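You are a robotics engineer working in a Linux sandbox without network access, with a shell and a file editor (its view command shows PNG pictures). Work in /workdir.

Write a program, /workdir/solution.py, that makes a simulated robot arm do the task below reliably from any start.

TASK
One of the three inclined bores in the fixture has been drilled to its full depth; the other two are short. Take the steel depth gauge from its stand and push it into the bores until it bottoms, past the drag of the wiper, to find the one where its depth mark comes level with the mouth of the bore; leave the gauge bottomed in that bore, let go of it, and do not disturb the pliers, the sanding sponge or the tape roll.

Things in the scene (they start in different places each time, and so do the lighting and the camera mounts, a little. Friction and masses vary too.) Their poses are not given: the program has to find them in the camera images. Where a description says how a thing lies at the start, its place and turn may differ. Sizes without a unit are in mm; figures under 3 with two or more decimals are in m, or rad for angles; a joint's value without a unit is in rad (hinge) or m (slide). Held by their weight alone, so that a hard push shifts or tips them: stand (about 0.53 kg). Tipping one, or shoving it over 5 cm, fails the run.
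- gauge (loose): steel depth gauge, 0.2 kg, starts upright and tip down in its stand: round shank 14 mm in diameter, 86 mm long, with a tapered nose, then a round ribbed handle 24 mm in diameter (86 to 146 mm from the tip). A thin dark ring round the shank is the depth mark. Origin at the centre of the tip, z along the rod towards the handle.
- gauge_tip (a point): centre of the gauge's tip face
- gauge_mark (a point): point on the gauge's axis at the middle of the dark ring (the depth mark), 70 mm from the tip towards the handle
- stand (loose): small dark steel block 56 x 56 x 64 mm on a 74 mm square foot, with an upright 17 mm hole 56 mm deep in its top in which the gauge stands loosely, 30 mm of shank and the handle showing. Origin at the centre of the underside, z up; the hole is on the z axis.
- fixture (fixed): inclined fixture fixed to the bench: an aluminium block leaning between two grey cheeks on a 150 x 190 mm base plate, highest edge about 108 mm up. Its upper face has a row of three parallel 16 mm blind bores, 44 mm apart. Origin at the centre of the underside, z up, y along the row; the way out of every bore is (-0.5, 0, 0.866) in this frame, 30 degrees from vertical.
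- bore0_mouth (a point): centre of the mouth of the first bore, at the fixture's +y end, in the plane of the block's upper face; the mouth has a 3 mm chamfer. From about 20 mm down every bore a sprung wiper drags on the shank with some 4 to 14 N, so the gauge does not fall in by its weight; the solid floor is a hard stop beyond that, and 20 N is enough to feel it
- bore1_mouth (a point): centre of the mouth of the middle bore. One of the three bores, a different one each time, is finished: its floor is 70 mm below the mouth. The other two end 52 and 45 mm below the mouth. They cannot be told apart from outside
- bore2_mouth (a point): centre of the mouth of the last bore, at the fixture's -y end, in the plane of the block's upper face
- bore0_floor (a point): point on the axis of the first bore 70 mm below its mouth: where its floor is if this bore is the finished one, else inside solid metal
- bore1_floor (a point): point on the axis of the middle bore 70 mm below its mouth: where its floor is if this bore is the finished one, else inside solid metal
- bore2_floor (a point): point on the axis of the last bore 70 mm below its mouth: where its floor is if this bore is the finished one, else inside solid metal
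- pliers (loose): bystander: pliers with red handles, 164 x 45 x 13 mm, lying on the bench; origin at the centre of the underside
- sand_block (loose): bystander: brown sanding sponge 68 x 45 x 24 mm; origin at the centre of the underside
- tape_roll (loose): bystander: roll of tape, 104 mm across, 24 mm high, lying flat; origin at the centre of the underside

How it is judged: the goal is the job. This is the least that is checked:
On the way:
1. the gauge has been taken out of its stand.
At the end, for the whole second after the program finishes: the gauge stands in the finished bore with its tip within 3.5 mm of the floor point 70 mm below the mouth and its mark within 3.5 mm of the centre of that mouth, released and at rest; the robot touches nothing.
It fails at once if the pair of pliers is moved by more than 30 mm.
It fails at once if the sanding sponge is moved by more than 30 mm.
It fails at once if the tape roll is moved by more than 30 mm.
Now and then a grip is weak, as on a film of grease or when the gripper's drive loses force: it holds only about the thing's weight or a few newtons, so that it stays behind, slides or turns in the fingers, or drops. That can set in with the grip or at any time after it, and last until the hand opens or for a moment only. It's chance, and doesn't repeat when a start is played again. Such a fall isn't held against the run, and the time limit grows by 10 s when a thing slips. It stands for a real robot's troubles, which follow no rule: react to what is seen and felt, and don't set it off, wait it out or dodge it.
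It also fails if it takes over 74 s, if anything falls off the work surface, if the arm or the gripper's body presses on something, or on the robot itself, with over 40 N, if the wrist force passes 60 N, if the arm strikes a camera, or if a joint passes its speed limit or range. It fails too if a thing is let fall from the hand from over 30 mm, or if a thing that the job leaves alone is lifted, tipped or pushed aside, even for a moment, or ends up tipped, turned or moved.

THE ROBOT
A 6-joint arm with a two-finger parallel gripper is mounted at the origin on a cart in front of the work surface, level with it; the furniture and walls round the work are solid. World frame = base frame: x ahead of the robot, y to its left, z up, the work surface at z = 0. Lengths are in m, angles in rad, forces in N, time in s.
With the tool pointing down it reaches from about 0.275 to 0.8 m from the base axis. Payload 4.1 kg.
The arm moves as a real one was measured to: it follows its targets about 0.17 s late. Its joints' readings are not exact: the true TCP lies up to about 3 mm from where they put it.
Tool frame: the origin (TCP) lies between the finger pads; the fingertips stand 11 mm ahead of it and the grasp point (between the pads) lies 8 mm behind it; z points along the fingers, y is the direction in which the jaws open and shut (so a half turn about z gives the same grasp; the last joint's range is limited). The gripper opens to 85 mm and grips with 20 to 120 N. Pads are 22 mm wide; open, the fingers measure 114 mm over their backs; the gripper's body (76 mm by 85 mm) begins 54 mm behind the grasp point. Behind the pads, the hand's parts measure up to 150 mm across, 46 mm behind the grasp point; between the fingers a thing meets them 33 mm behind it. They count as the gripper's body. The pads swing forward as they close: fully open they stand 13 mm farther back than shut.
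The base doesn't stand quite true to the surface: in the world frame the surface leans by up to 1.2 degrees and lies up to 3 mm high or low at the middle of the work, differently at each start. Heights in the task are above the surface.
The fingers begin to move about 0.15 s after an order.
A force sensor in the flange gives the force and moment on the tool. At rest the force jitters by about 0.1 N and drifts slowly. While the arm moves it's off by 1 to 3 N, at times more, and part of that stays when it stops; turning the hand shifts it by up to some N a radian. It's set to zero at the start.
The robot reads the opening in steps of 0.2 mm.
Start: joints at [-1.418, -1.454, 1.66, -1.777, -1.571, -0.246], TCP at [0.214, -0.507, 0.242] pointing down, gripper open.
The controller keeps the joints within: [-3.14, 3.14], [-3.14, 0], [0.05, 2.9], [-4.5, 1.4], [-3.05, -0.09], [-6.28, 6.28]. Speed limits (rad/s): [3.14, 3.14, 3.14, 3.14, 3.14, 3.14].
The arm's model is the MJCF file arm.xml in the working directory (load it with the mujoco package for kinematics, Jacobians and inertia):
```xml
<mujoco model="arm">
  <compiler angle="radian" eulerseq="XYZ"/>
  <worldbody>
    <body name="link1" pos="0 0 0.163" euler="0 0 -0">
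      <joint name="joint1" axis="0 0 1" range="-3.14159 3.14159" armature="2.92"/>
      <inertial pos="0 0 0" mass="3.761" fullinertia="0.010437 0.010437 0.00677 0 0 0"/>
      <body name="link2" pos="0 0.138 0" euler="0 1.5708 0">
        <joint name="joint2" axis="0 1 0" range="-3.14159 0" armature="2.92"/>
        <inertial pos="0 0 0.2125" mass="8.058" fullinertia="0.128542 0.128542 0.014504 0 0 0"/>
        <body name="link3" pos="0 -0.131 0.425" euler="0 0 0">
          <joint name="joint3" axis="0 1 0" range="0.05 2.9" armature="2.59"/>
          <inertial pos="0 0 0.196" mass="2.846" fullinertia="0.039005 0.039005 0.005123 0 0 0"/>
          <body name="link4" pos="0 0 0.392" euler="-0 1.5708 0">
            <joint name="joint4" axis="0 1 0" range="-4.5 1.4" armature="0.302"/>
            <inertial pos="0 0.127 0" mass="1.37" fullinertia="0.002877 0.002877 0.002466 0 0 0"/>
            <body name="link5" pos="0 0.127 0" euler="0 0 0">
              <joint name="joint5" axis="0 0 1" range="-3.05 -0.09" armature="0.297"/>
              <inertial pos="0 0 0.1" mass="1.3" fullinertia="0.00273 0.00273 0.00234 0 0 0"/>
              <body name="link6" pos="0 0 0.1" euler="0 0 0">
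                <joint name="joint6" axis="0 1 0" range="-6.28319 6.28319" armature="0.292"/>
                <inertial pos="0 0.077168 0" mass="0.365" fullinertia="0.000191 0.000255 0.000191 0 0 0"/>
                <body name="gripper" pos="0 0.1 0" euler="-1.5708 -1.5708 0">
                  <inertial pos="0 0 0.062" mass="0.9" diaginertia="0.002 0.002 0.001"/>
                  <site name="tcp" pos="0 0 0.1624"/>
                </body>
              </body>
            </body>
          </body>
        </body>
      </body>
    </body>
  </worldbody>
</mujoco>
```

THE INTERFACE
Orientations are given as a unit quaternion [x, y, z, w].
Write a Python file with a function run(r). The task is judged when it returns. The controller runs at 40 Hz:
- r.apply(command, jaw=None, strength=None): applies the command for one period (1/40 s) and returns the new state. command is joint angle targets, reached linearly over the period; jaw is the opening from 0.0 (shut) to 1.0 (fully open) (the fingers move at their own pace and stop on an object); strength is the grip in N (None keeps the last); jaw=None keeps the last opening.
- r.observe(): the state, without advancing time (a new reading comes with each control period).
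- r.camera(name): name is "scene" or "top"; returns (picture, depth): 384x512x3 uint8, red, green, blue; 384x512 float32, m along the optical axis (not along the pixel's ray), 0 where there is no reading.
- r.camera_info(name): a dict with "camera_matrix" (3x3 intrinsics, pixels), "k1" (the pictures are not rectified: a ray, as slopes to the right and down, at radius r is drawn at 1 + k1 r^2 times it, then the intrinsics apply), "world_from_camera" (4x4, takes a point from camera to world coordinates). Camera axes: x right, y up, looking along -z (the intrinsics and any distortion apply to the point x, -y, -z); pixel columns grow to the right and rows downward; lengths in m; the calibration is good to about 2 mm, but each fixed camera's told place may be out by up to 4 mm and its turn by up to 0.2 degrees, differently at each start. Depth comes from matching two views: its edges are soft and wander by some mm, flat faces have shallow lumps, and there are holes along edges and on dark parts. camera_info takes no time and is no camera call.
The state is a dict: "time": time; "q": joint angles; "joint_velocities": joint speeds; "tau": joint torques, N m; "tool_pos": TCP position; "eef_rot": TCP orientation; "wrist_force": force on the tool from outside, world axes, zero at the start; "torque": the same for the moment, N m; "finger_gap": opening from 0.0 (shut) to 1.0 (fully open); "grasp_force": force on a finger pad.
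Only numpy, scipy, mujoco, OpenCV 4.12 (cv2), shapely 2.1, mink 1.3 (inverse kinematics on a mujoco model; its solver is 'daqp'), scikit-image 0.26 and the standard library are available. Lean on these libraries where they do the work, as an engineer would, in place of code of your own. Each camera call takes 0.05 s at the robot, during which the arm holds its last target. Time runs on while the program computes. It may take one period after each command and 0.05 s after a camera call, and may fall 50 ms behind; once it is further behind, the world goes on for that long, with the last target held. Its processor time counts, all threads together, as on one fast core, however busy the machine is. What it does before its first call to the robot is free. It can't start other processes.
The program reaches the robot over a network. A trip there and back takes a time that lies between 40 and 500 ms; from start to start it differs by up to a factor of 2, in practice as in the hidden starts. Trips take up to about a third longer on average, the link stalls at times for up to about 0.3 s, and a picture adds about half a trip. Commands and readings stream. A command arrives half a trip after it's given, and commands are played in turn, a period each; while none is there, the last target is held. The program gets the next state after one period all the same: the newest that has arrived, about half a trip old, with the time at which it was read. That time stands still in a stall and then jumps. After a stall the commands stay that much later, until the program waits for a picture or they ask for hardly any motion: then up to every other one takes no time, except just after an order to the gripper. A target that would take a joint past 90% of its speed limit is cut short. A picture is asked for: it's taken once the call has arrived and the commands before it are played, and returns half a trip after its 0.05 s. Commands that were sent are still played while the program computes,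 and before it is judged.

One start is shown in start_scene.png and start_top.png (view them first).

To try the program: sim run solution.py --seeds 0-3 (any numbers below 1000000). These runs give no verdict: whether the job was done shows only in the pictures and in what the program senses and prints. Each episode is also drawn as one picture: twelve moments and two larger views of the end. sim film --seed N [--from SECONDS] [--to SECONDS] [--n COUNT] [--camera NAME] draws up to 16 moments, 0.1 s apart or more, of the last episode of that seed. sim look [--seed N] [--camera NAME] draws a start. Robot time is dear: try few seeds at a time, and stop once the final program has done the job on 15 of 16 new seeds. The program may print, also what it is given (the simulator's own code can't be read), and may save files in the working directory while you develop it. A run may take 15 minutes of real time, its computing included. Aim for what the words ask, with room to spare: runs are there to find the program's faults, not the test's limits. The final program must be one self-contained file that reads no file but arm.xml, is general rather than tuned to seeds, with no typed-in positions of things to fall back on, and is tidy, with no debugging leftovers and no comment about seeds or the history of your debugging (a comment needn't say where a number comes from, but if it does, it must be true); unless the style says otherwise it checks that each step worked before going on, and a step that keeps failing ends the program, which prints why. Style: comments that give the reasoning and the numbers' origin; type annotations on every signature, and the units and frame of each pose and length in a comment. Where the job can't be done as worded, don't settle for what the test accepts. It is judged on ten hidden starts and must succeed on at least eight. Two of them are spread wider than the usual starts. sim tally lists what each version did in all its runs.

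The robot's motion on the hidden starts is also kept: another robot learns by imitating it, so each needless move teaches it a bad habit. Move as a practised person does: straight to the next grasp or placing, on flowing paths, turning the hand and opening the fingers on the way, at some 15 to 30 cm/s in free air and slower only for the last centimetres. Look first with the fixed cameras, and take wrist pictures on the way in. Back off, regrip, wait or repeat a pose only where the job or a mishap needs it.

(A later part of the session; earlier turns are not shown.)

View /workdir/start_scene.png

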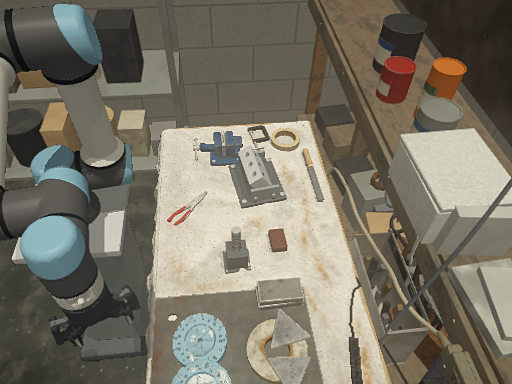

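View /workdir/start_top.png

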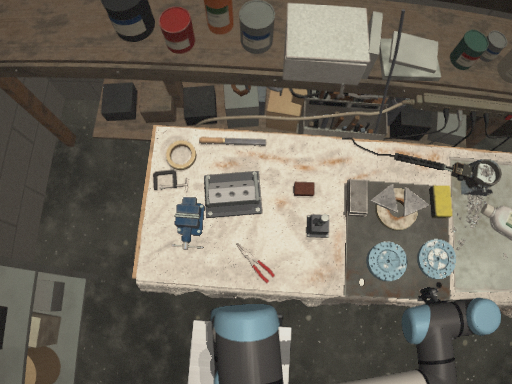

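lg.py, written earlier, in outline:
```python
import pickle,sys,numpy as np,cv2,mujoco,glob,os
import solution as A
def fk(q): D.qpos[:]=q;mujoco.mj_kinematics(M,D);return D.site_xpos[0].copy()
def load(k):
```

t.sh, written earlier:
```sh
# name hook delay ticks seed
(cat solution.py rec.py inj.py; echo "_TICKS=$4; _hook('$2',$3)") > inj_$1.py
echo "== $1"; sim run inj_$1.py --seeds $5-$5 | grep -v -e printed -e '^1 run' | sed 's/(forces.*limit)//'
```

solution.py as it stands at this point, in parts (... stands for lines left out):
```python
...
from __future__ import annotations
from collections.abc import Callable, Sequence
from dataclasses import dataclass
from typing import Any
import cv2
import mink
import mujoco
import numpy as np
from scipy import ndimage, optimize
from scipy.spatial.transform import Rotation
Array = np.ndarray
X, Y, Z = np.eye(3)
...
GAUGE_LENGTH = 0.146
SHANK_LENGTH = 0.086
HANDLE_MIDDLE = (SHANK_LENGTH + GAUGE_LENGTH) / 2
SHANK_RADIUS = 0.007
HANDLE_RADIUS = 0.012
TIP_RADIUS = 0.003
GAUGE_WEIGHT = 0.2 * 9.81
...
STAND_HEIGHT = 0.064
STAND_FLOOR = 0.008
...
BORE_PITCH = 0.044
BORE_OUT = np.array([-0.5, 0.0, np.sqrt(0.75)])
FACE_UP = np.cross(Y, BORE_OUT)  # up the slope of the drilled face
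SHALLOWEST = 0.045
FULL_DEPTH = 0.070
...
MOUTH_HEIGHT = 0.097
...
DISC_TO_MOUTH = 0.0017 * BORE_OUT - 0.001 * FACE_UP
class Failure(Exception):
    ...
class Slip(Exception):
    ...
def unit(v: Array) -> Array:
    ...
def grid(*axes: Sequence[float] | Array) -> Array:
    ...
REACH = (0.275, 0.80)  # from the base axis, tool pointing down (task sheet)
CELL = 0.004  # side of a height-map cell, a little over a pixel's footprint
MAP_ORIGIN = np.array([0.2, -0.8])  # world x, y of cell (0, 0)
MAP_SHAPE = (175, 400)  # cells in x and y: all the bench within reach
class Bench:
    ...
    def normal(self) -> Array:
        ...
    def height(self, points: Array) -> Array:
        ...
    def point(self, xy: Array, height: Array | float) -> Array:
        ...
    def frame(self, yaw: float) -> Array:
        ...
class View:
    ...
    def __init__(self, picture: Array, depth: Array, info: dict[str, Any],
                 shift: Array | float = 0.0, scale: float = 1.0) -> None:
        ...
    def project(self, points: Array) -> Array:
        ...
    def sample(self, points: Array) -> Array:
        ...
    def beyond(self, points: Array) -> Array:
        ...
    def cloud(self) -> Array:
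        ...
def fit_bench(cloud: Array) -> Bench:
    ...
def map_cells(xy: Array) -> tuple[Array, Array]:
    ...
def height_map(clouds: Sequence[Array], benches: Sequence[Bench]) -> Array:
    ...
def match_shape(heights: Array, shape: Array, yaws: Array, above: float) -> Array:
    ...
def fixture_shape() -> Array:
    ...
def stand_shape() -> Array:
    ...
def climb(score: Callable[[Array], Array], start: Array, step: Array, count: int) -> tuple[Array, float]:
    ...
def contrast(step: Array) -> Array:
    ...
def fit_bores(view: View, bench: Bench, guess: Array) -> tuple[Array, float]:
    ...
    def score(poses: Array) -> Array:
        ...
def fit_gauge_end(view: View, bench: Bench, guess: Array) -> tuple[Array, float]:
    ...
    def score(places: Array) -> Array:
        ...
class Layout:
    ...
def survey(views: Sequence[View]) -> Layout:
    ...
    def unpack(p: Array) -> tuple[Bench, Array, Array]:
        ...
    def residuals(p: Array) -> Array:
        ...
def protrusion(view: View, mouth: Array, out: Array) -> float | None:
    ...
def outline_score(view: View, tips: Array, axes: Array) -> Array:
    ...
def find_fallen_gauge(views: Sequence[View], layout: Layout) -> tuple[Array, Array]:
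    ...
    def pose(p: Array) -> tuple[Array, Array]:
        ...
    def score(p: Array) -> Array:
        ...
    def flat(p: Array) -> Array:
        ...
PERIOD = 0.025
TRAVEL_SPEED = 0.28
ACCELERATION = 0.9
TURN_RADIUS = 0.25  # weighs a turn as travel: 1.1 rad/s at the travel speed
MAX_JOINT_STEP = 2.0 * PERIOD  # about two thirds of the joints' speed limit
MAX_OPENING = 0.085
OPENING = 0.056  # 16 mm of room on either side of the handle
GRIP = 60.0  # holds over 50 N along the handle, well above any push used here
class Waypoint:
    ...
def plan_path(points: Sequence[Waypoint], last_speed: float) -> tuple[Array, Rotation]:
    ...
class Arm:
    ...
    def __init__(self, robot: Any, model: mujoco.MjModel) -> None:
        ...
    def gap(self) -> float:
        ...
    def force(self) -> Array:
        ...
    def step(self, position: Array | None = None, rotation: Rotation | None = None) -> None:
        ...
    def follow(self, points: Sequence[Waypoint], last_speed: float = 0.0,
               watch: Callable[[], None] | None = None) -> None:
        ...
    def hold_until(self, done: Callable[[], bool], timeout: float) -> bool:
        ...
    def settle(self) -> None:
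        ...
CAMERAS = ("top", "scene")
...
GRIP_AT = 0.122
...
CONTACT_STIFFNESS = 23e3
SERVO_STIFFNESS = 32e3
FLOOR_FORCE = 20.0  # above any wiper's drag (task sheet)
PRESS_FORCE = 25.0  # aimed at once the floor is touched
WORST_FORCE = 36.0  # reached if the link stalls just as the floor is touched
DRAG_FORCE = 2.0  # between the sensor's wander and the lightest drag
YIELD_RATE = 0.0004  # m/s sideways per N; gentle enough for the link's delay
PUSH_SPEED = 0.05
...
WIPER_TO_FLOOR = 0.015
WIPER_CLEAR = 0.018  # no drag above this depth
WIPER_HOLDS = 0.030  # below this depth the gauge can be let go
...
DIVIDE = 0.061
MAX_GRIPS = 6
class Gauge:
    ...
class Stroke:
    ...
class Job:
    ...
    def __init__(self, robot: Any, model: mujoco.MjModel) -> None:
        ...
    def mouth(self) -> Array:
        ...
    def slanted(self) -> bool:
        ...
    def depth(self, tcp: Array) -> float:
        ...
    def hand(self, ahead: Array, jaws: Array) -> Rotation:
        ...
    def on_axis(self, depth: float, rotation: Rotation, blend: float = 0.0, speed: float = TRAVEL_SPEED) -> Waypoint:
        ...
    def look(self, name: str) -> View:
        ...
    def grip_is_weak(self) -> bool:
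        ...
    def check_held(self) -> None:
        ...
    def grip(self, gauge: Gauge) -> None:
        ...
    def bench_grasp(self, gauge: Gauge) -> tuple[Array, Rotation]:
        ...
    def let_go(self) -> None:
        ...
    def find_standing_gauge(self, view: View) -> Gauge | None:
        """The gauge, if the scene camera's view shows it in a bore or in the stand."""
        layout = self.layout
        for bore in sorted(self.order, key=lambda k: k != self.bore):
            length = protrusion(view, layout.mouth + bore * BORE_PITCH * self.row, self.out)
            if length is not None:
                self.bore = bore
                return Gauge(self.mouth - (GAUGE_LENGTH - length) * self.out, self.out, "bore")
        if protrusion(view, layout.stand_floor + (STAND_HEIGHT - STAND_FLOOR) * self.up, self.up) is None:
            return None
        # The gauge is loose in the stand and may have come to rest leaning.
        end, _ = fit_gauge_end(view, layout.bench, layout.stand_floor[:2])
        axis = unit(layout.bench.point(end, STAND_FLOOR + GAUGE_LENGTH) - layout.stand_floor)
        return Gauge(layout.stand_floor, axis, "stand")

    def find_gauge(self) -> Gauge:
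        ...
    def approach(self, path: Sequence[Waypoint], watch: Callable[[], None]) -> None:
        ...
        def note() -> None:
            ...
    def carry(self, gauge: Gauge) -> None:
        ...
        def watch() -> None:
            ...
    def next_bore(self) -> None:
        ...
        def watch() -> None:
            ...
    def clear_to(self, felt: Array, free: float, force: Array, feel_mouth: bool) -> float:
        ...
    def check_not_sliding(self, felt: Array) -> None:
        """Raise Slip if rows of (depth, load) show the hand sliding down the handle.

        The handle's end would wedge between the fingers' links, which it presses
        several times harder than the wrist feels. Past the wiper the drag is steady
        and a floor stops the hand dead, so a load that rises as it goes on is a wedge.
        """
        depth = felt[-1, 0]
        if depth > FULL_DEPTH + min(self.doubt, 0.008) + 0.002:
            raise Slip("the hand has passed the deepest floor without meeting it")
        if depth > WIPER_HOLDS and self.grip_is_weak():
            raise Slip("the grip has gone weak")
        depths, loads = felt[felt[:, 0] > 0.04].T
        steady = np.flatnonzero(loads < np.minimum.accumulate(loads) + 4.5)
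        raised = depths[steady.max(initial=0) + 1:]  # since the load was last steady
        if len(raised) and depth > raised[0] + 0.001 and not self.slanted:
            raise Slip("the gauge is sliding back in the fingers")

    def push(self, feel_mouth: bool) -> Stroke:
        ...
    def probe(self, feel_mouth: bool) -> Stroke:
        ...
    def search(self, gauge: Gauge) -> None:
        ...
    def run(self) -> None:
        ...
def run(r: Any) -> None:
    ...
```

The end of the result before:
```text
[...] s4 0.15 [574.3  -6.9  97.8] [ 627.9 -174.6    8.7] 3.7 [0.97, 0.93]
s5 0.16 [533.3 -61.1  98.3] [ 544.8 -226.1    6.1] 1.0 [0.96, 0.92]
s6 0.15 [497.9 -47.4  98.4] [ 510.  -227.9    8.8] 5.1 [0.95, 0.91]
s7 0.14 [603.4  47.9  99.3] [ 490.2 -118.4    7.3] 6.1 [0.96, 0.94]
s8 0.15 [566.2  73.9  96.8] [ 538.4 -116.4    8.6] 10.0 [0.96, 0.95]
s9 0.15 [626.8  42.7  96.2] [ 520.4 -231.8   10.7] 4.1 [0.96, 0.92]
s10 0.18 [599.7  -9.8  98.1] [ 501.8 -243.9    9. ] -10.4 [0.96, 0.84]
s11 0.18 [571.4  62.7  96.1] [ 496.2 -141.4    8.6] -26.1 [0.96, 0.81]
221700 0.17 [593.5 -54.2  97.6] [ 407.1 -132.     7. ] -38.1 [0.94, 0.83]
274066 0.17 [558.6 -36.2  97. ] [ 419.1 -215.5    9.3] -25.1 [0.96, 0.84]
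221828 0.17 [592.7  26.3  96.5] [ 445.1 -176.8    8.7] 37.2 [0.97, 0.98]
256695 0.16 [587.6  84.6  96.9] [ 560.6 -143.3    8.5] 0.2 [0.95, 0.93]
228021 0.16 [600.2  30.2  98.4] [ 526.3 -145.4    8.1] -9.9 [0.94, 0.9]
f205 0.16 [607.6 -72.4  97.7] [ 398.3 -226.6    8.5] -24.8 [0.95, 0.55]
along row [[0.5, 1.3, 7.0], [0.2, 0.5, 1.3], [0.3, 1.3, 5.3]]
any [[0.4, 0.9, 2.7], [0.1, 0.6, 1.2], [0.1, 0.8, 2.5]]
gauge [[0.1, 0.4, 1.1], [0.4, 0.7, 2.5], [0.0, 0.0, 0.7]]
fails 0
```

```bash
cd /workdir; F='grep -v -e printed -e drawn'; sim run solution.py --seeds 205-205 | $F | sed 's/(forces.*limit)//'; sim run solution.py --seeds 300-307 | $F | sed 's/(forces.*limit)//'
```

```text
seed 205: ran (25.14 s, 0.22 s of it while the program computed)
  peaks : {'wrist_N': 22.66, 'joint_speed': 0.32}
    Bore 2 stops the gauge 53 mm down.
    Bore 1 stops the gauge 45 mm down.
    Bore 0 stops the gauge 70 mm down.
    Done: the gauge is bottomed in bore 0, seen 69 mm down.
1 run
seed 300: ran (26.89 s, 0.18 s of it while the program computed)
  peaks : {'wrist_N': 5.58, 'joint_speed': 0.31}
    Slip: the grip has gone weak.
    Slip: the gauge is sliding back in the fingers.
    Slip: the gauge is sliding back in the fingers.
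    Slip: the gauge is sliding back in the fingers.
    Slip: the gauge is sliding back in the fingers.
    Slip: the grip has gone weak.
    Stopped: the gauge is not in the finished bore after 6 grips.
seed 301: ran (19.12 s, 0.17 s of it while the program computed)
  peaks : {'wrist_N': 28.35, 'joint_speed': 0.31}
    Slip: the gauge is not between the fingers.
    Bore 2 stops the gauge 70 mm down.
    Done: the gauge is bottomed in bore 2, seen 70 mm down.
seed 302: ran (15.45 s, 0.19 s of it while the program computed)
  peaks : {'wrist_N': 33.72, 'joint_speed': 0.33}
    Bore 2 stops the gauge 71 mm down.
    Done: the gauge is bottomed in bore 2, seen 69 mm down.
seed 303: ran (23.2 s, 0.14 s of it while the program computed)
  peaks : {'wrist_N': 32.95, 'joint_speed': 0.29}
    Bore 2 stops the gauge 44 mm down.
    Bore 1 stops the gauge 51 mm down.
    Bore 0 stops the gauge 68 mm down.
    Done: the gauge is bottomed in bore 0, seen 70 mm down.
seed 304: ran (19.11 s, 0.19 s of it while the program computed)
  peaks : {'wrist_N': 30.18, 'joint_speed': 0.32}
    Bore 2 stops the gauge 46 mm down.
    Bore 1 stops the gauge 71 mm down.
    Done: the gauge is bottomed in bore 1, seen 66 mm down.
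seed 305: ran (22.24 s, 0.18 s of it while the program computed)
  peaks : {'wrist_N': 44.19, 'joint_speed': 0.28}
    Bore 2 stops the gauge 53 mm down.
    Bore 1 stops the gauge 71 mm down.
    Done: the gauge is bottomed in bore 1, seen 72 mm down.
seed 306: ran (27.13 s, 0.13 s of it while the program computed)
  peaks : {'wrist_N': 23.55, 'joint_speed': 0.23}
    Slip: the gauge is not between the fingers.
    Bore 2 stops the gauge 52 mm down.
    Bore 1 stops the gauge 45 mm down.
    Bore 0 stops the gauge 70 mm down.
    Done: the gauge is bottomed in bore 0, seen 67 mm down.
seed 307: ran (17.48 s, 0.17 s of it while the program computed)
  peaks : {'wrist_N': 29.27, 'joint_speed': 0.37}
    Bore 2 stops the gauge 72 mm down.
    Done: the gauge is bottomed in bore 2, seen 70 mm down.
8 run
```

```bash
cd /workdir; cat > inj2.py <<'E'

_W={'done':False}
_gw=Job.grip_is_weak
def _weak(s):
    if not _W['done'] and s.arm.gap<.03 and _LO<s.depth(s.arm.state['tool_pos'])<_LO+.003 and abs(s.arm.rotation.apply(Z)@s.out)>.99:
        _W['done']=True;return True
    return _gw(s)
Job.grip_is_weak=_weak
E
t(){ (cat solution.py rec.py inj2.py; echo "_LO=$2") > inj_weak.py; sim run inj_weak.py --seeds $1-$1 | grep -v -e printed -e drawn| sed 's/(forces.*limit)//'; }
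t 300 .043; python lg.py last 6 30 > /dev/null
python - <<'E'
s=open('solution.py').read()
a='''        depths, loads = felt[felt[:, 0] > 0.04].T
'''
b='''        # The drag is steady from 40 mm down, or 3 mm after a start from rest below that.
        depths, loads = felt[felt[:, 0] > max(0.04, felt[0, 0] + 0.003)].T
'''
assert a in s;open('solution.py','w').write(s.replace(a,b))
E
echo FIXED; t 300 .043; t 105 .055; t 4 .031
```

View /workdir/pics/z.png

```text
seed 300: ran (26.55 s, 0.16 s of it while the program computed)
  peaks : {'wrist_N': 5.68, 'joint_speed': 0.31}
    log 224153
    9.1 Slip: the grip has gone weak.
    11.9 Slip: the gauge is sliding back in the fingers.
    14.8 Slip: the gauge is sliding back in the fingers.
    17.6 Slip: the gauge is sliding back in the fingers.
    20.5 Slip: the gauge is sliding back in the fingers.
    23.5 Slip: the gauge is sliding back in the fingers.
    24.9 Stopped: the gauge is not in the finished bore after 6 grips.
1 run
FIXED
seed 300: ran (19.31 s, 0.16 s of it while the program computed)
  peaks : {'wrist_N': 29.6, 'joint_speed': 0.31}
    log 224153
    9.5 Slip: the grip has gone weak.
    16.4 Bore 2 stops the gauge 67 mm down.
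    17.6 Done: the gauge is bottomed in bore 2, seen 71 mm down.
1 run
seed 105: ran (18.08 s, 0.17 s of it while the program computed)
  peaks : {'wrist_N': 26.85, 'joint_speed': 0.28}
    log 256695
    10.2 Slip: the grip has gone weak.
    15.4 Bore 2 stops the gauge 72 mm down.
    16.5 Done: the gauge is bottomed in bore 2, seen 69 mm down.
1 run
seed 4: ran (33.47 s, 0.17 s of it while the program computed)
  peaks : {'wrist_N': 26.63, 'joint_speed': 0.37}
    log 276592
    4.2 Slip: the gauge is not between the fingers.
    11.4 The tip landed beside the mouth; trying next to it.
    14.2 Slip: the grip has gone weak.
    19.5 Bore 2 stops the gauge 49 mm down.
    22.6 Bore 1 stops the gauge 42 mm down.
    30.7 Bore 0 stops the gauge 66 mm down.
    31.9 Done: the gauge is bottomed in bore 0, seen 69 mm down.
1 run
```

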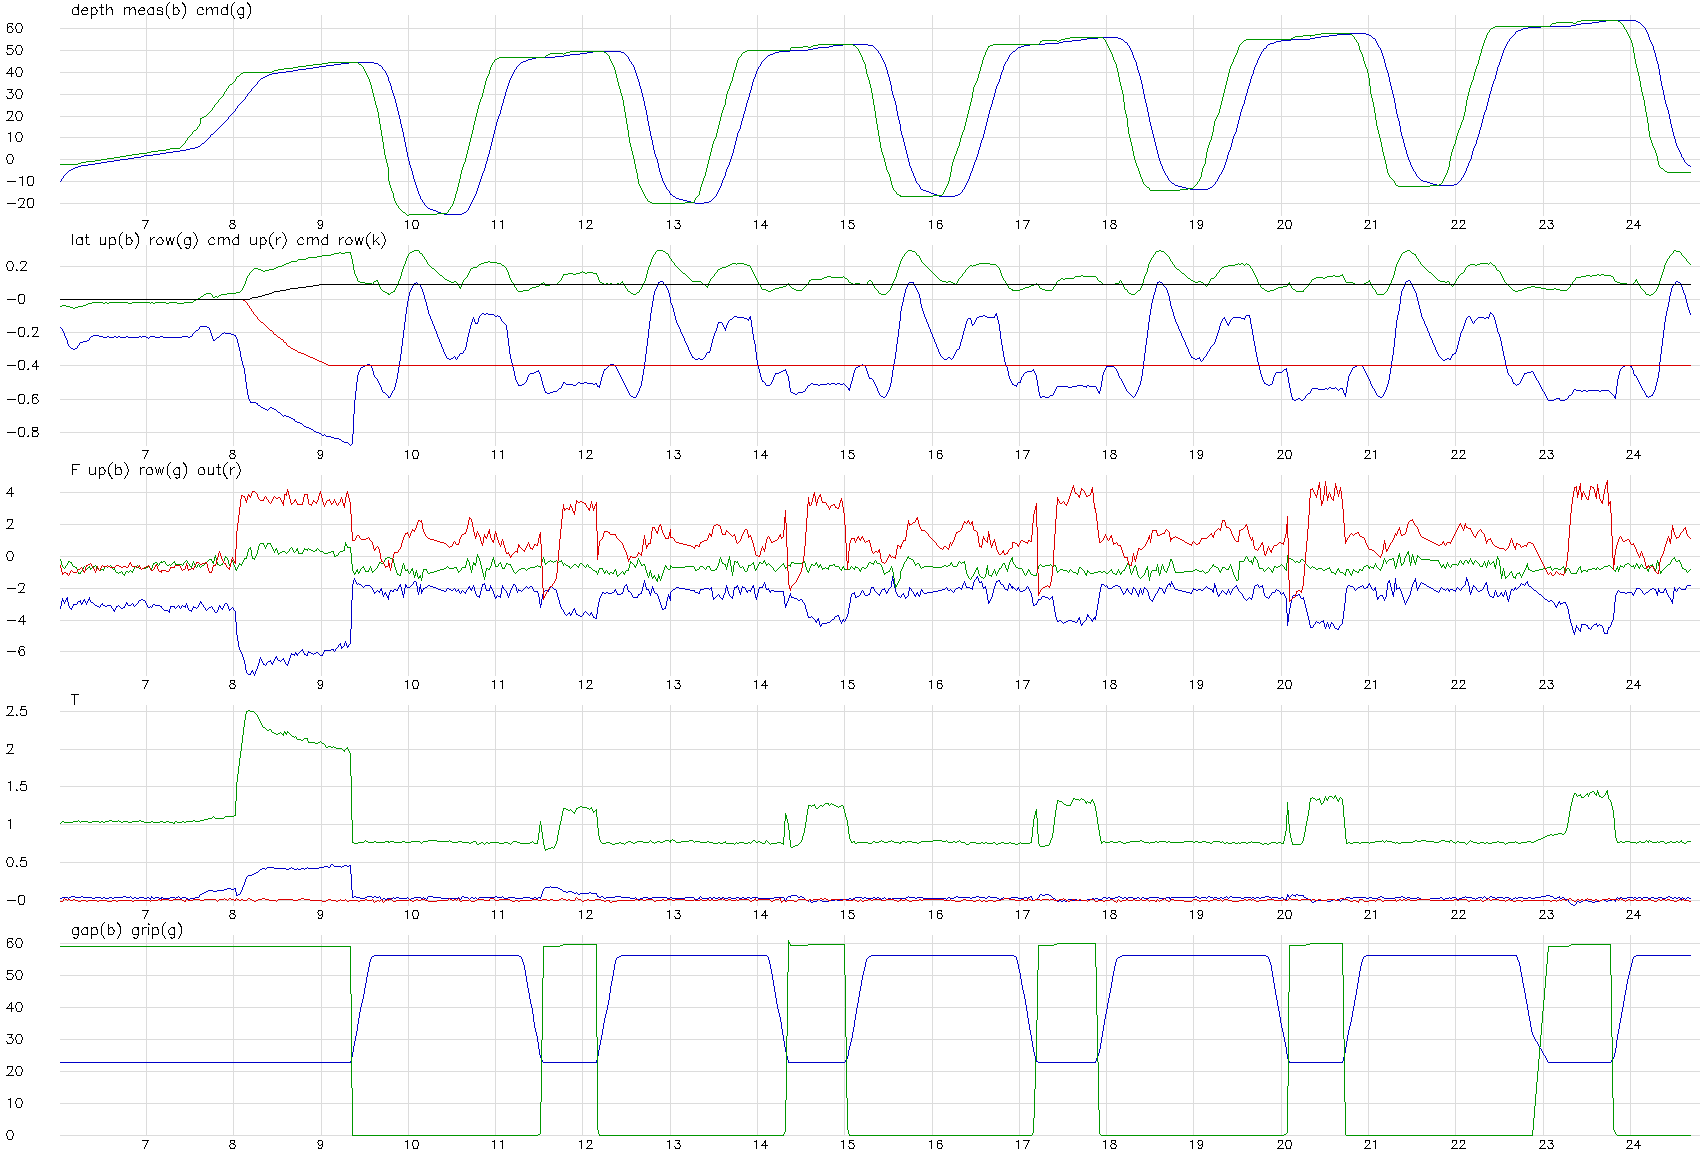

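```bash
cd /workdir; cp data/log_276592.pkl data/log_real4.pkl; python lg.py real4 3.3 4.4 2 | cut -c1-7,56-140; python lg.py real4 3 17 >/dev/null; python - <<'E'
from lg import *
from solution import *
log,pics,_=load('real4');L=survey([View(*p[2],p[3]) for p in pics[:2]]);T=[]
for p in pics[1:4]:
    v=View(*p[2],p[3],*L.corrections[1]);e,s=fit_gauge_end(v,L.bench,L.stand_floor[:2]);print((e-L.stand_floor[:2])*1e3,s)
    c=v.project(L.stand_floor+[0,0,.1])-35;I=cv2.warpAffine(np.ascontiguousarray(p[2][0][...,::-1]),np.array([[8,0,-8*c[0]],[0,8,-8*c[1]]]),(560,560),flags=cv2.INTER_CUBIC)
    cv2.circle(I,tuple(((v.project(L.bench.point(e,.154))-c)*8).astype(int)),3,(0,0,255),-1);T.append(I)
cv2.imwrite('pics/z2.png',np.hstack(T))
E
```

View /workdir/pics/z.png

View /workdir/pics/z2.png

```text
(4.2333,))
(11.375 to it.',))
(14.233
(19.475
(22.641
(30.691
(31.916 69 mm down.',))
3.308 [6] [0.3 1.1 0. ] [ 0.06 -0.04 -0.03] 56.1 0
3.350 [6] [ 0.4  1.9 -0.2] [ 0.06 -0.04 -0.05] 56.1 0
3.400 [6] [ 0.5  1.3 -0.3] [ 0.04 -0.06 -0.05] 56.1 0
3.458 [6] [ 0.5  1.1 -0.4] [ 0.05 -0.06 -0.04] 49.0 0
3.508 [6] [0.3 1.5 0.2] [ 0.06 -0.06 -0.04] 41.6 0
3.550 [6] [ 3.3  1.4 -0.2] [ 0.06 -0.51 -0.04] 35.5 0
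3.600 [6] [ 0.5  1.3 -0.1] [ 0.04 -0.05 -0.04] 27.8 0
3.658 [ ] [1.3 1.8 4.7] [ 0.1   0.4  -0.07] 22.8 58
3.700 [7] [2.7 1.8 4.4] [ 0.1  -0.04 -0.08] 22.8 59
3.758 [5] [2.8 2.  4.4] [ 0.12 -0.06 -0.09] 22.8 59
3.800 [9] [-1.6  2.7  2.2] [ 0.23  0.52 -0.14] 22.6 57
3.858 [1] [-1.2  1.4 -2. ] [ 0.04 -0.05 -0.04] 23.0 32
3.900 [1] [-1.4  1.7 -2.1] [ 0.05 -0.09 -0.06] 23.4 14
3.942 [4] [-1.2  1.2 -1.8] [ 0.05 -0.13 -0.05] 23.4 11
3.967 [1] [-1.1  0.9 -2.1] [ 0.06 -0.13 -0.03] 23.4 11
3.967 [7] [-1.1  0.9 -2.1] [ 0.06 -0.13 -0.03] 23.4 11
3.967 [2] [-1.1  0.9 -2.1] [ 0.06 -0.13 -0.03] 23.4 11
3.967 [4] [-1.1  0.9 -2.1] [ 0.06 -0.13 -0.03] 23.4 11
4.200 [3] [0.7 1.  0.5] [ 0.04 -0.06 -0.03] 20.8 0
4.250 [7] [0.1 1.1 0. ] [ 0.03 -0.04 -0.03] 12.7 0
4.300 [7] [-1.3  1.  -2.5] [ 0.03 -0.04 -0.03] 4.8 0
4.350 [7] [-1.5  1.3 -1.7] [ 0.06 -0.03 -0.03] 0.2 0
[2.90625 2.0625 ] 7.781343460083008
[ 8.90625 -5.53125] 3.643322706222534
[  9.28125 -15.9375 ] 4.3021063804626465
```

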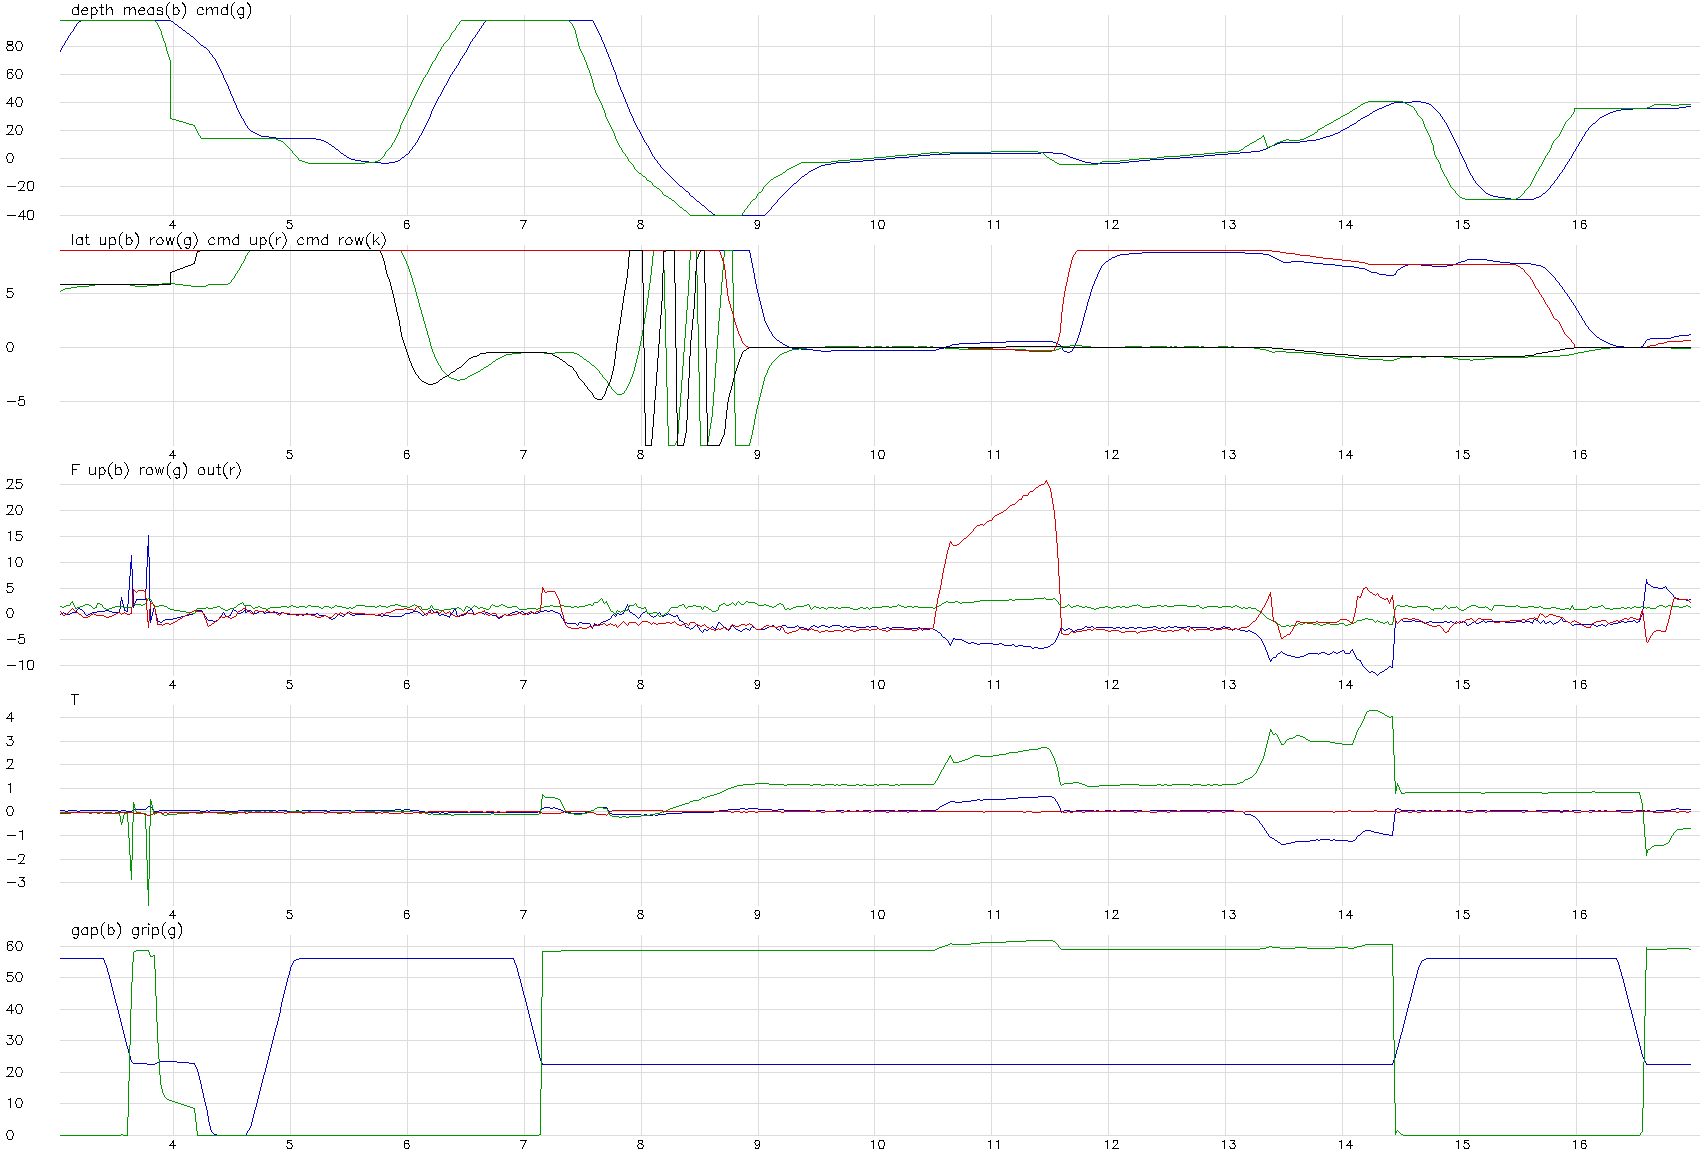

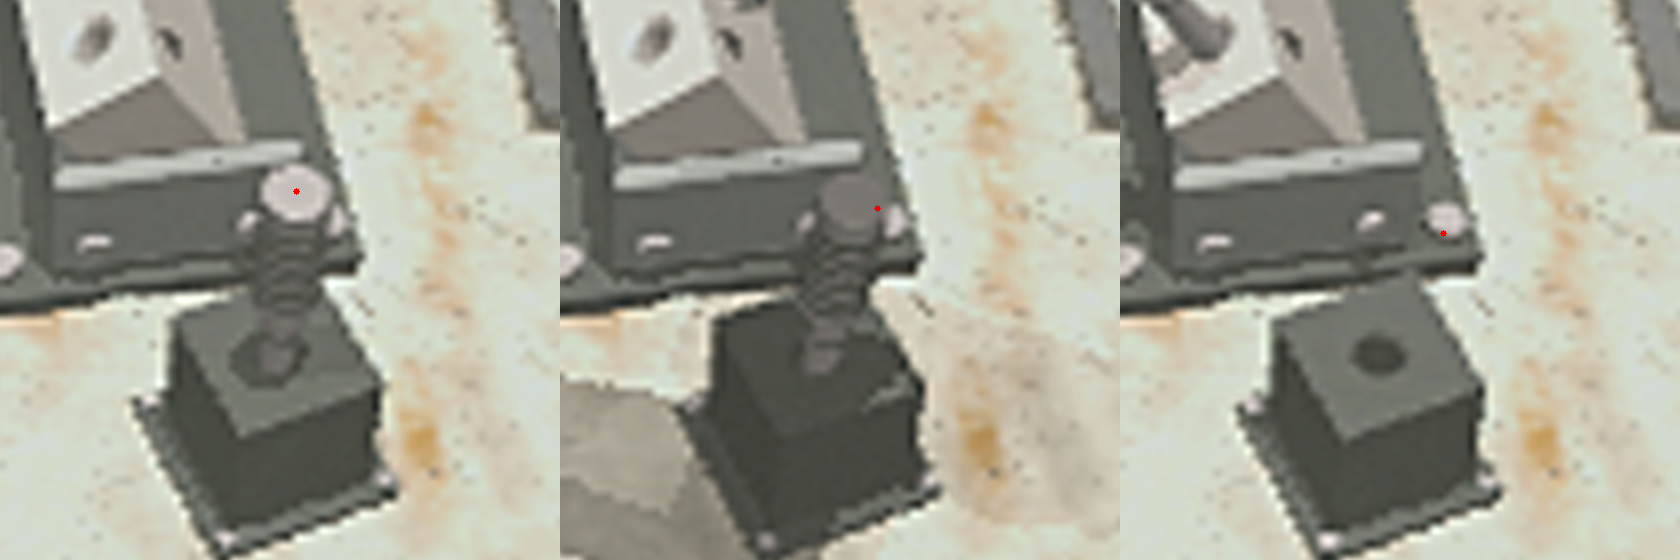

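```bash
cd /workdir; python - <<'E'
s=open('solution.py').read()
a='''        # The gauge is loose in the stand and may have come to rest leaning.
        end, _ = fit_gauge_end(view, layout.bench, layout.stand_floor[:2])
        axis = unit(layout.bench.point(end, STAND_FLOOR + GAUGE_LENGTH) - layout.stand_floor)
        return Gauge(layout.stand_floor, axis, "stand")
'''
b='''        # The gauge is loose in the stand and may have come to rest leaning. In the
        # hand's shadow its end may not show, and then upright is the better guess.
        end, score = fit_gauge_end(view, layout.bench, layout.stand_floor[:2])
        axis = unit(layout.bench.point(end, STAND_FLOOR + GAUGE_LENGTH) - layout.stand_floor)
        return Gauge(layout.stand_floor, axis if score > 5.0 else self.up, "stand")
'''
assert a in s;open('solution.py','w').write(s.replace(a,b))
E
sim run solution.py --seeds 400-407 | grep -v -e printed -e drawn | sed 's/(forces.*limit)//'
```

```text
seed 400: ran (31.8 s, 0.16 s of it while the program computed)
  peaks : {'wrist_N': 37.35, 'joint_speed': 0.29}
    Bore 2 stops the gauge 54 mm down.
    Bore 1 stops the gauge 61 mm down.
    The gauge is seen only 49 mm down.
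    Slip: the grip has gone weak.
    Bore 1 stops the gauge 51 mm down.
    Bore 0 stops the gauge 68 mm down.
    Done: the gauge is bottomed in bore 0, seen 68 mm down.
seed 401: ran (16.15 s, 0.17 s of it while the program computed)
  peaks : {'wrist_N': 25.9, 'joint_speed': 0.27}
    Bore 2 stops the gauge 71 mm down.
    Done: the gauge is bottomed in bore 2, seen 67 mm down.
seed 402: ran (16.77 s, 0.17 s of it while the program computed)
  peaks : {'wrist_N': 29.47, 'joint_speed': 0.31}
    Bore 2 stops the gauge 71 mm down.
    Done: the gauge is bottomed in bore 2, seen 67 mm down.
seed 403: ran (22.51 s, 0.17 s of it while the program computed)
  peaks : {'wrist_N': 29.27, 'joint_speed': 0.22}
    Bore 2 stops the gauge 45 mm down.
    Bore 1 stops the gauge 52 mm down.
    Bore 0 stops the gauge 69 mm down.
    Done: the gauge is bottomed in bore 0, seen 77 mm down.
seed 404: ran (15.62 s, 0.19 s of it while the program computed)
  peaks : {'wrist_N': 27.42, 'joint_speed': 0.32}
    Bore 2 stops the gauge 70 mm down.
    Done: the gauge is bottomed in bore 2, seen 68 mm down.
seed 405: ran (20.45 s, 0.16 s of it while the program computed)
  peaks : {'wrist_N': 33.74, 'joint_speed': 0.29}
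    Bore 2 stops the gauge 49 mm down.
    Bore 1 stops the gauge 67 mm down.
    Done: the gauge is bottomed in bore 1, seen 74 mm down.
seed 406: ran (21.72 s, 0.18 s of it while the program computed)
  peaks : {'wrist_N': 32.39, 'joint_speed': 0.29}
    Bore 2 stops the gauge 52 mm down.
    Bore 1 stops the gauge 45 mm down.
    Bore 0 stops the gauge 69 mm down.
    Done: the gauge is bottomed in bore 0, seen 72 mm down.
seed 407: ran (19.32 s, 0.2 s of it while the program computed)
  peaks : {'wrist_N': 27.09, 'joint_speed': 0.26}
    Bore 2 stops the gauge 45 mm down.
    Bore 1 stops the gauge 70 mm down.
    Done: the gauge is bottomed in bore 1, seen 68 mm down.
8 run
```

```bash
cd /workdir; sim run solution.py --seeds 408-415 | grep -v -e printed -e drawn | sed 's/(forces.*limit)//'; python - <<'E'
import cv2,glob,numpy as np,os
T=[]
for s in range(400,416):
    I=cv2.imread(max(glob.glob(f'pics/film_*_{s}.png'),key=os.path.getmtime));T.append(cv2.resize(I[770:1040,770:1030],None,fx=1.7,fy=1.7,interpolation=cv2.INTER_CUBIC))
    cv2.putText(T[-1],str(s),(5,25),0,.8,(0,255,255),2)
cv2.imwrite('pics/ends.png',np.vstack([np.hstack(T[i:i+4]) for i in range(0,16,4)]))
E
sim tally solution.py
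```

View /workdir/pics/ends.png

```text
seed 408: ran (16.47 s, 0.18 s of it while the program computed)
  peaks : {'wrist_N': 40.7, 'joint_speed': 0.31}
    Bore 2 stops the gauge 70 mm down.
    Done: the gauge is bottomed in bore 2, seen 73 mm down.
seed 409: ran (23.57 s, 0.18 s of it while the program computed)
  peaks : {'wrist_N': 27.68, 'joint_speed': 0.34}
    Bore 2 stops the gauge 45 mm down.
    Bore 1 stops the gauge 52 mm down.
    Bore 0 stops the gauge 70 mm down.
    Done: the gauge is bottomed in bore 0, seen 76 mm down.
seed 410: ran (16.11 s, 0.18 s of it while the program computed)
  peaks : {'wrist_N': 29.59, 'joint_speed': 0.28}
    Bore 2 stops the gauge 69 mm down.
    Done: the gauge is bottomed in bore 2, seen 71 mm down.
seed 411: ran (34.31 s, 0.2 s of it while the program computed)
  peaks : {'wrist_N': 32.24, 'joint_speed': 0.23}
    Bore 2 stops the gauge 54 mm down.
    Bore 1 stops the gauge 47 mm down.
    Slip: the gauge slid in the fingers on the way out.
    Bore 0 stops the gauge 65 mm down.
    Done: the gauge is bottomed in bore 0, seen 68 mm down.
seed 412: ran (20.52 s, 0.21 s of it while the program computed)
  peaks : {'wrist_N': 32.55, 'joint_speed': 0.26}
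    Bore 2 stops the gauge 52 mm down.
    Bore 1 stops the gauge 70 mm down.
    Done: the gauge is bottomed in bore 1, seen 68 mm down.
seed 413: ran (17.66 s, 0.17 s of it while the program computed)
  peaks : {'wrist_N': 31.8, 'joint_speed': 0.31}
    Bore 2 stops the gauge 44 mm down.
    Bore 1 stops the gauge 69 mm down.
    Done: the gauge is bottomed in bore 1, seen 74 mm down.
seed 414: ran (18.71 s, 0.17 s of it while the program computed)
  peaks : {'wrist_N': 29.72, 'joint_speed': 0.29}
    Bore 2 stops the gauge 44 mm down.
    Bore 1 stops the gauge 69 mm down.
    Done: the gauge is bottomed in bore 1, seen 69 mm down.
seed 415: ran (23.07 s, 0.14 s of it while the program computed)
  peaks : {'wrist_N': 28.63, 'joint_speed': 0.3}
    Bore 2 stops the gauge 51 mm down.
    Bore 1 stops the gauge 44 mm down.
    Bore 0 stops the gauge 68 mm down.
    Done: the gauge is bottomed in bore 0, seen 67 mm down.
8 run
versions 1-21: 44 runs
version 22, inj_outpart.py: 1 runs, on seeds 4; peak wrist force 24 N, highest fall 0 mm, largest shift of a thing to be left alone 0 mm
version 23, solution.py: 8 runs, on seeds 100-107; peak wrist force 38 N, highest fall 0 mm, largest shift of a thing to be left alone 0 mm
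version 24, dev.py: 1 runs, on seeds 105; peak wrist force 30 N, highest fall 0 mm, largest shift of a thing to be left alone 0 mm
version 25, inj_palm.py: 1 runs, on seeds 12; peak wrist force 23 N, highest fall 0 mm, largest shift of a thing to be left alone 0 mm
version 26, solution.py: 8 runs, on seeds 200-207; peak wrist force 31 N, highest fall 0 mm, largest shift of a thing to be left alone 0 mm
version 27, dev.py: 2 runs, on seeds 204-205; peak wrist force 28 N, highest fall 0 mm, largest shift of a thing to be left alone 0 mm
version 28, solution.py: 9 runs, on seeds 205,300-307; peak wrist force 44 N, highest fall 0 mm, largest shift of a thing to be left alone 0 mm
version 29, inj_weak.py: 1 runs, on seeds 300; peak wrist force 6 N, highest fall 0 mm, largest shift of a thing to be left alone 0 mm
version 30, inj_weak.py: 1 runs, on seeds 300; peak wrist force 30 N, highest fall 0 mm, largest shift of a thing to be left alone 0 mm
version 31, inj_weak.py: 1 runs, on seeds 105; peak wrist force 27 N, highest fall 0 mm, largest shift of a thing to be left alone 0 mm
version 32, inj_weak.py: 1 runs, on seeds 4; peak wrist force 27 N, highest fall 0 mm, largest shift of a thing to be left alone 0 mm
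version 33, solution.py as it stands: 16 runs, on seeds 400-415; peak wrist force 41 N, highest fall 0 mm, largest shift of a thing to be left alone 0 mm
```

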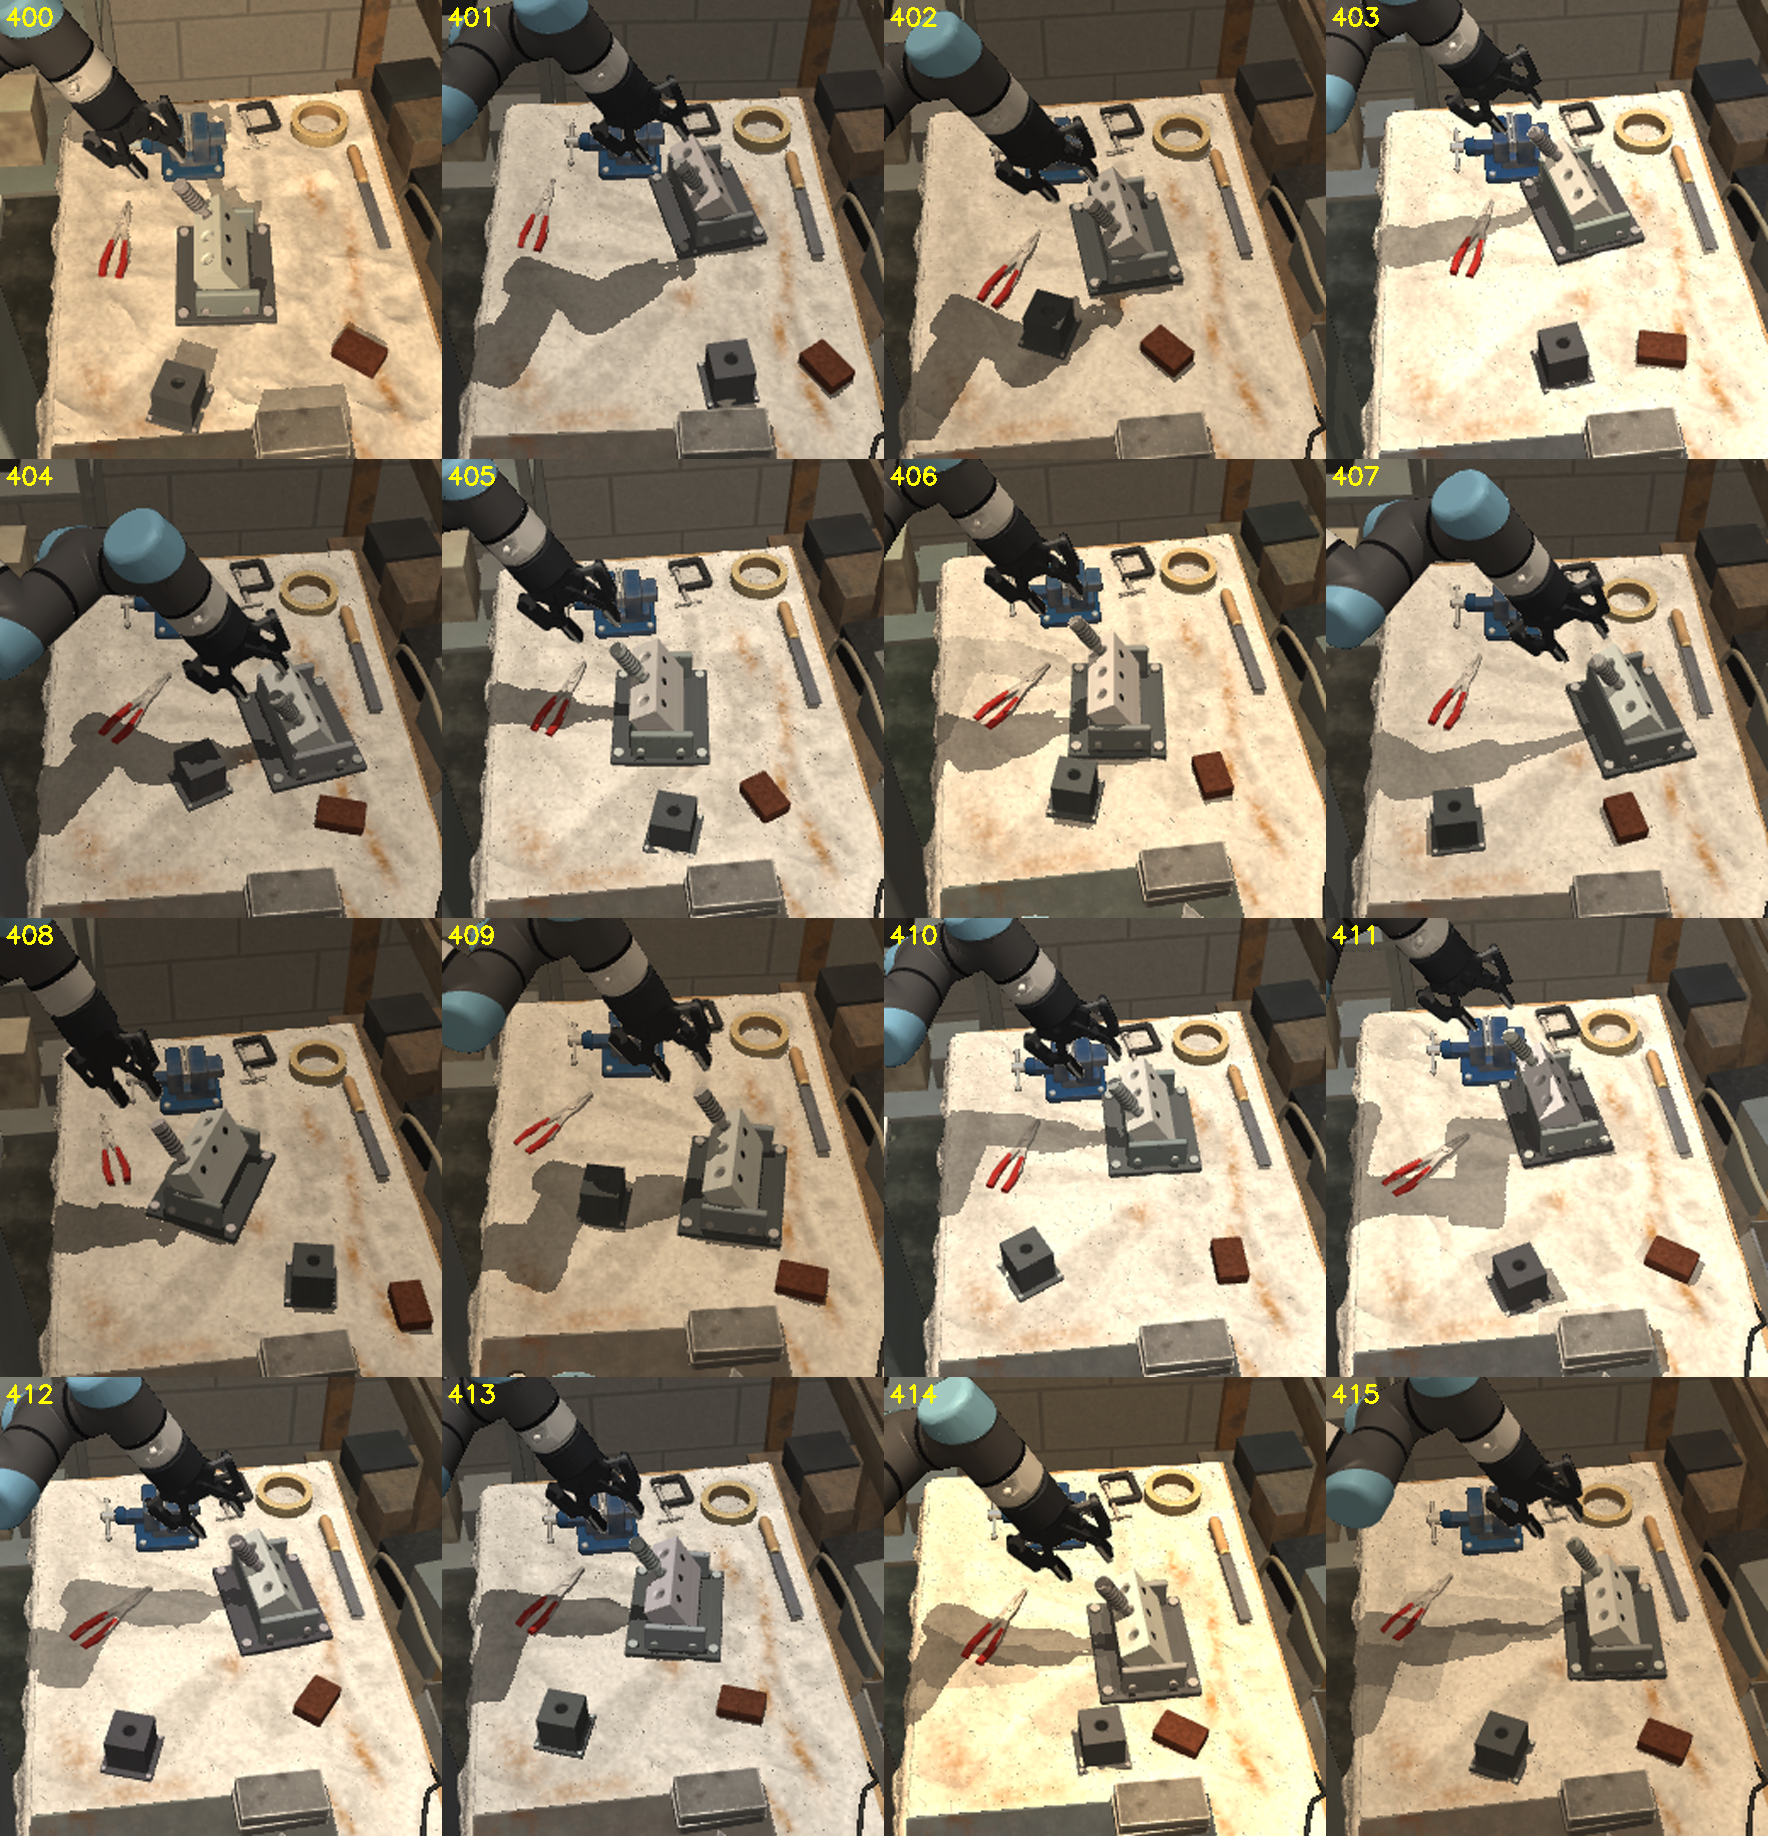

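```bash
cd /workdir; python - <<'E'
import ast,re
s=open('solution.py').read();t=ast.parse(s)
print('unannotated:',[f.name for f in ast.walk(t) if isinstance(f,ast.FunctionDef) and (f.returns is None or any(a.annotation is None and a.arg!='self' for a in f.args.args))])
names=[n.id for a in t.body if isinstance(a,ast.Assign) for n in ast.walk(a.targets[0]) if isinstance(n,ast.Name)]+[f.name for f in ast.walk(t) if isinstance(f,(ast.FunctionDef,ast.ClassDef))]
print('unused:',[n for n in names if len(re.findall(r'\b'+n+r'\b',s))<2]);print('seed/open:',re.findall(r'seed|open\(|pickle',s),len(s.splitlines()),'lines')
E
mkdir -p scratch; for f in *.py t.sh cases.pkl data keep drops; do [ $f = solution.py ] || mv $f scratch/; done; rm -rf __pycache__; ls; sim tally solution.py | tail -1
```

```text
unannotated: []
unused: ['X']
seed/open: [] 959 lines
arm.xml
pics
scratch
solution.py
start_scene.png
start_top.png
version 33, solution.py as it stands: 16 runs, on seeds 400-415; peak wrist force 41 N, highest fall 0 mm, largest shift of a thing to be left alone 0 mm
```

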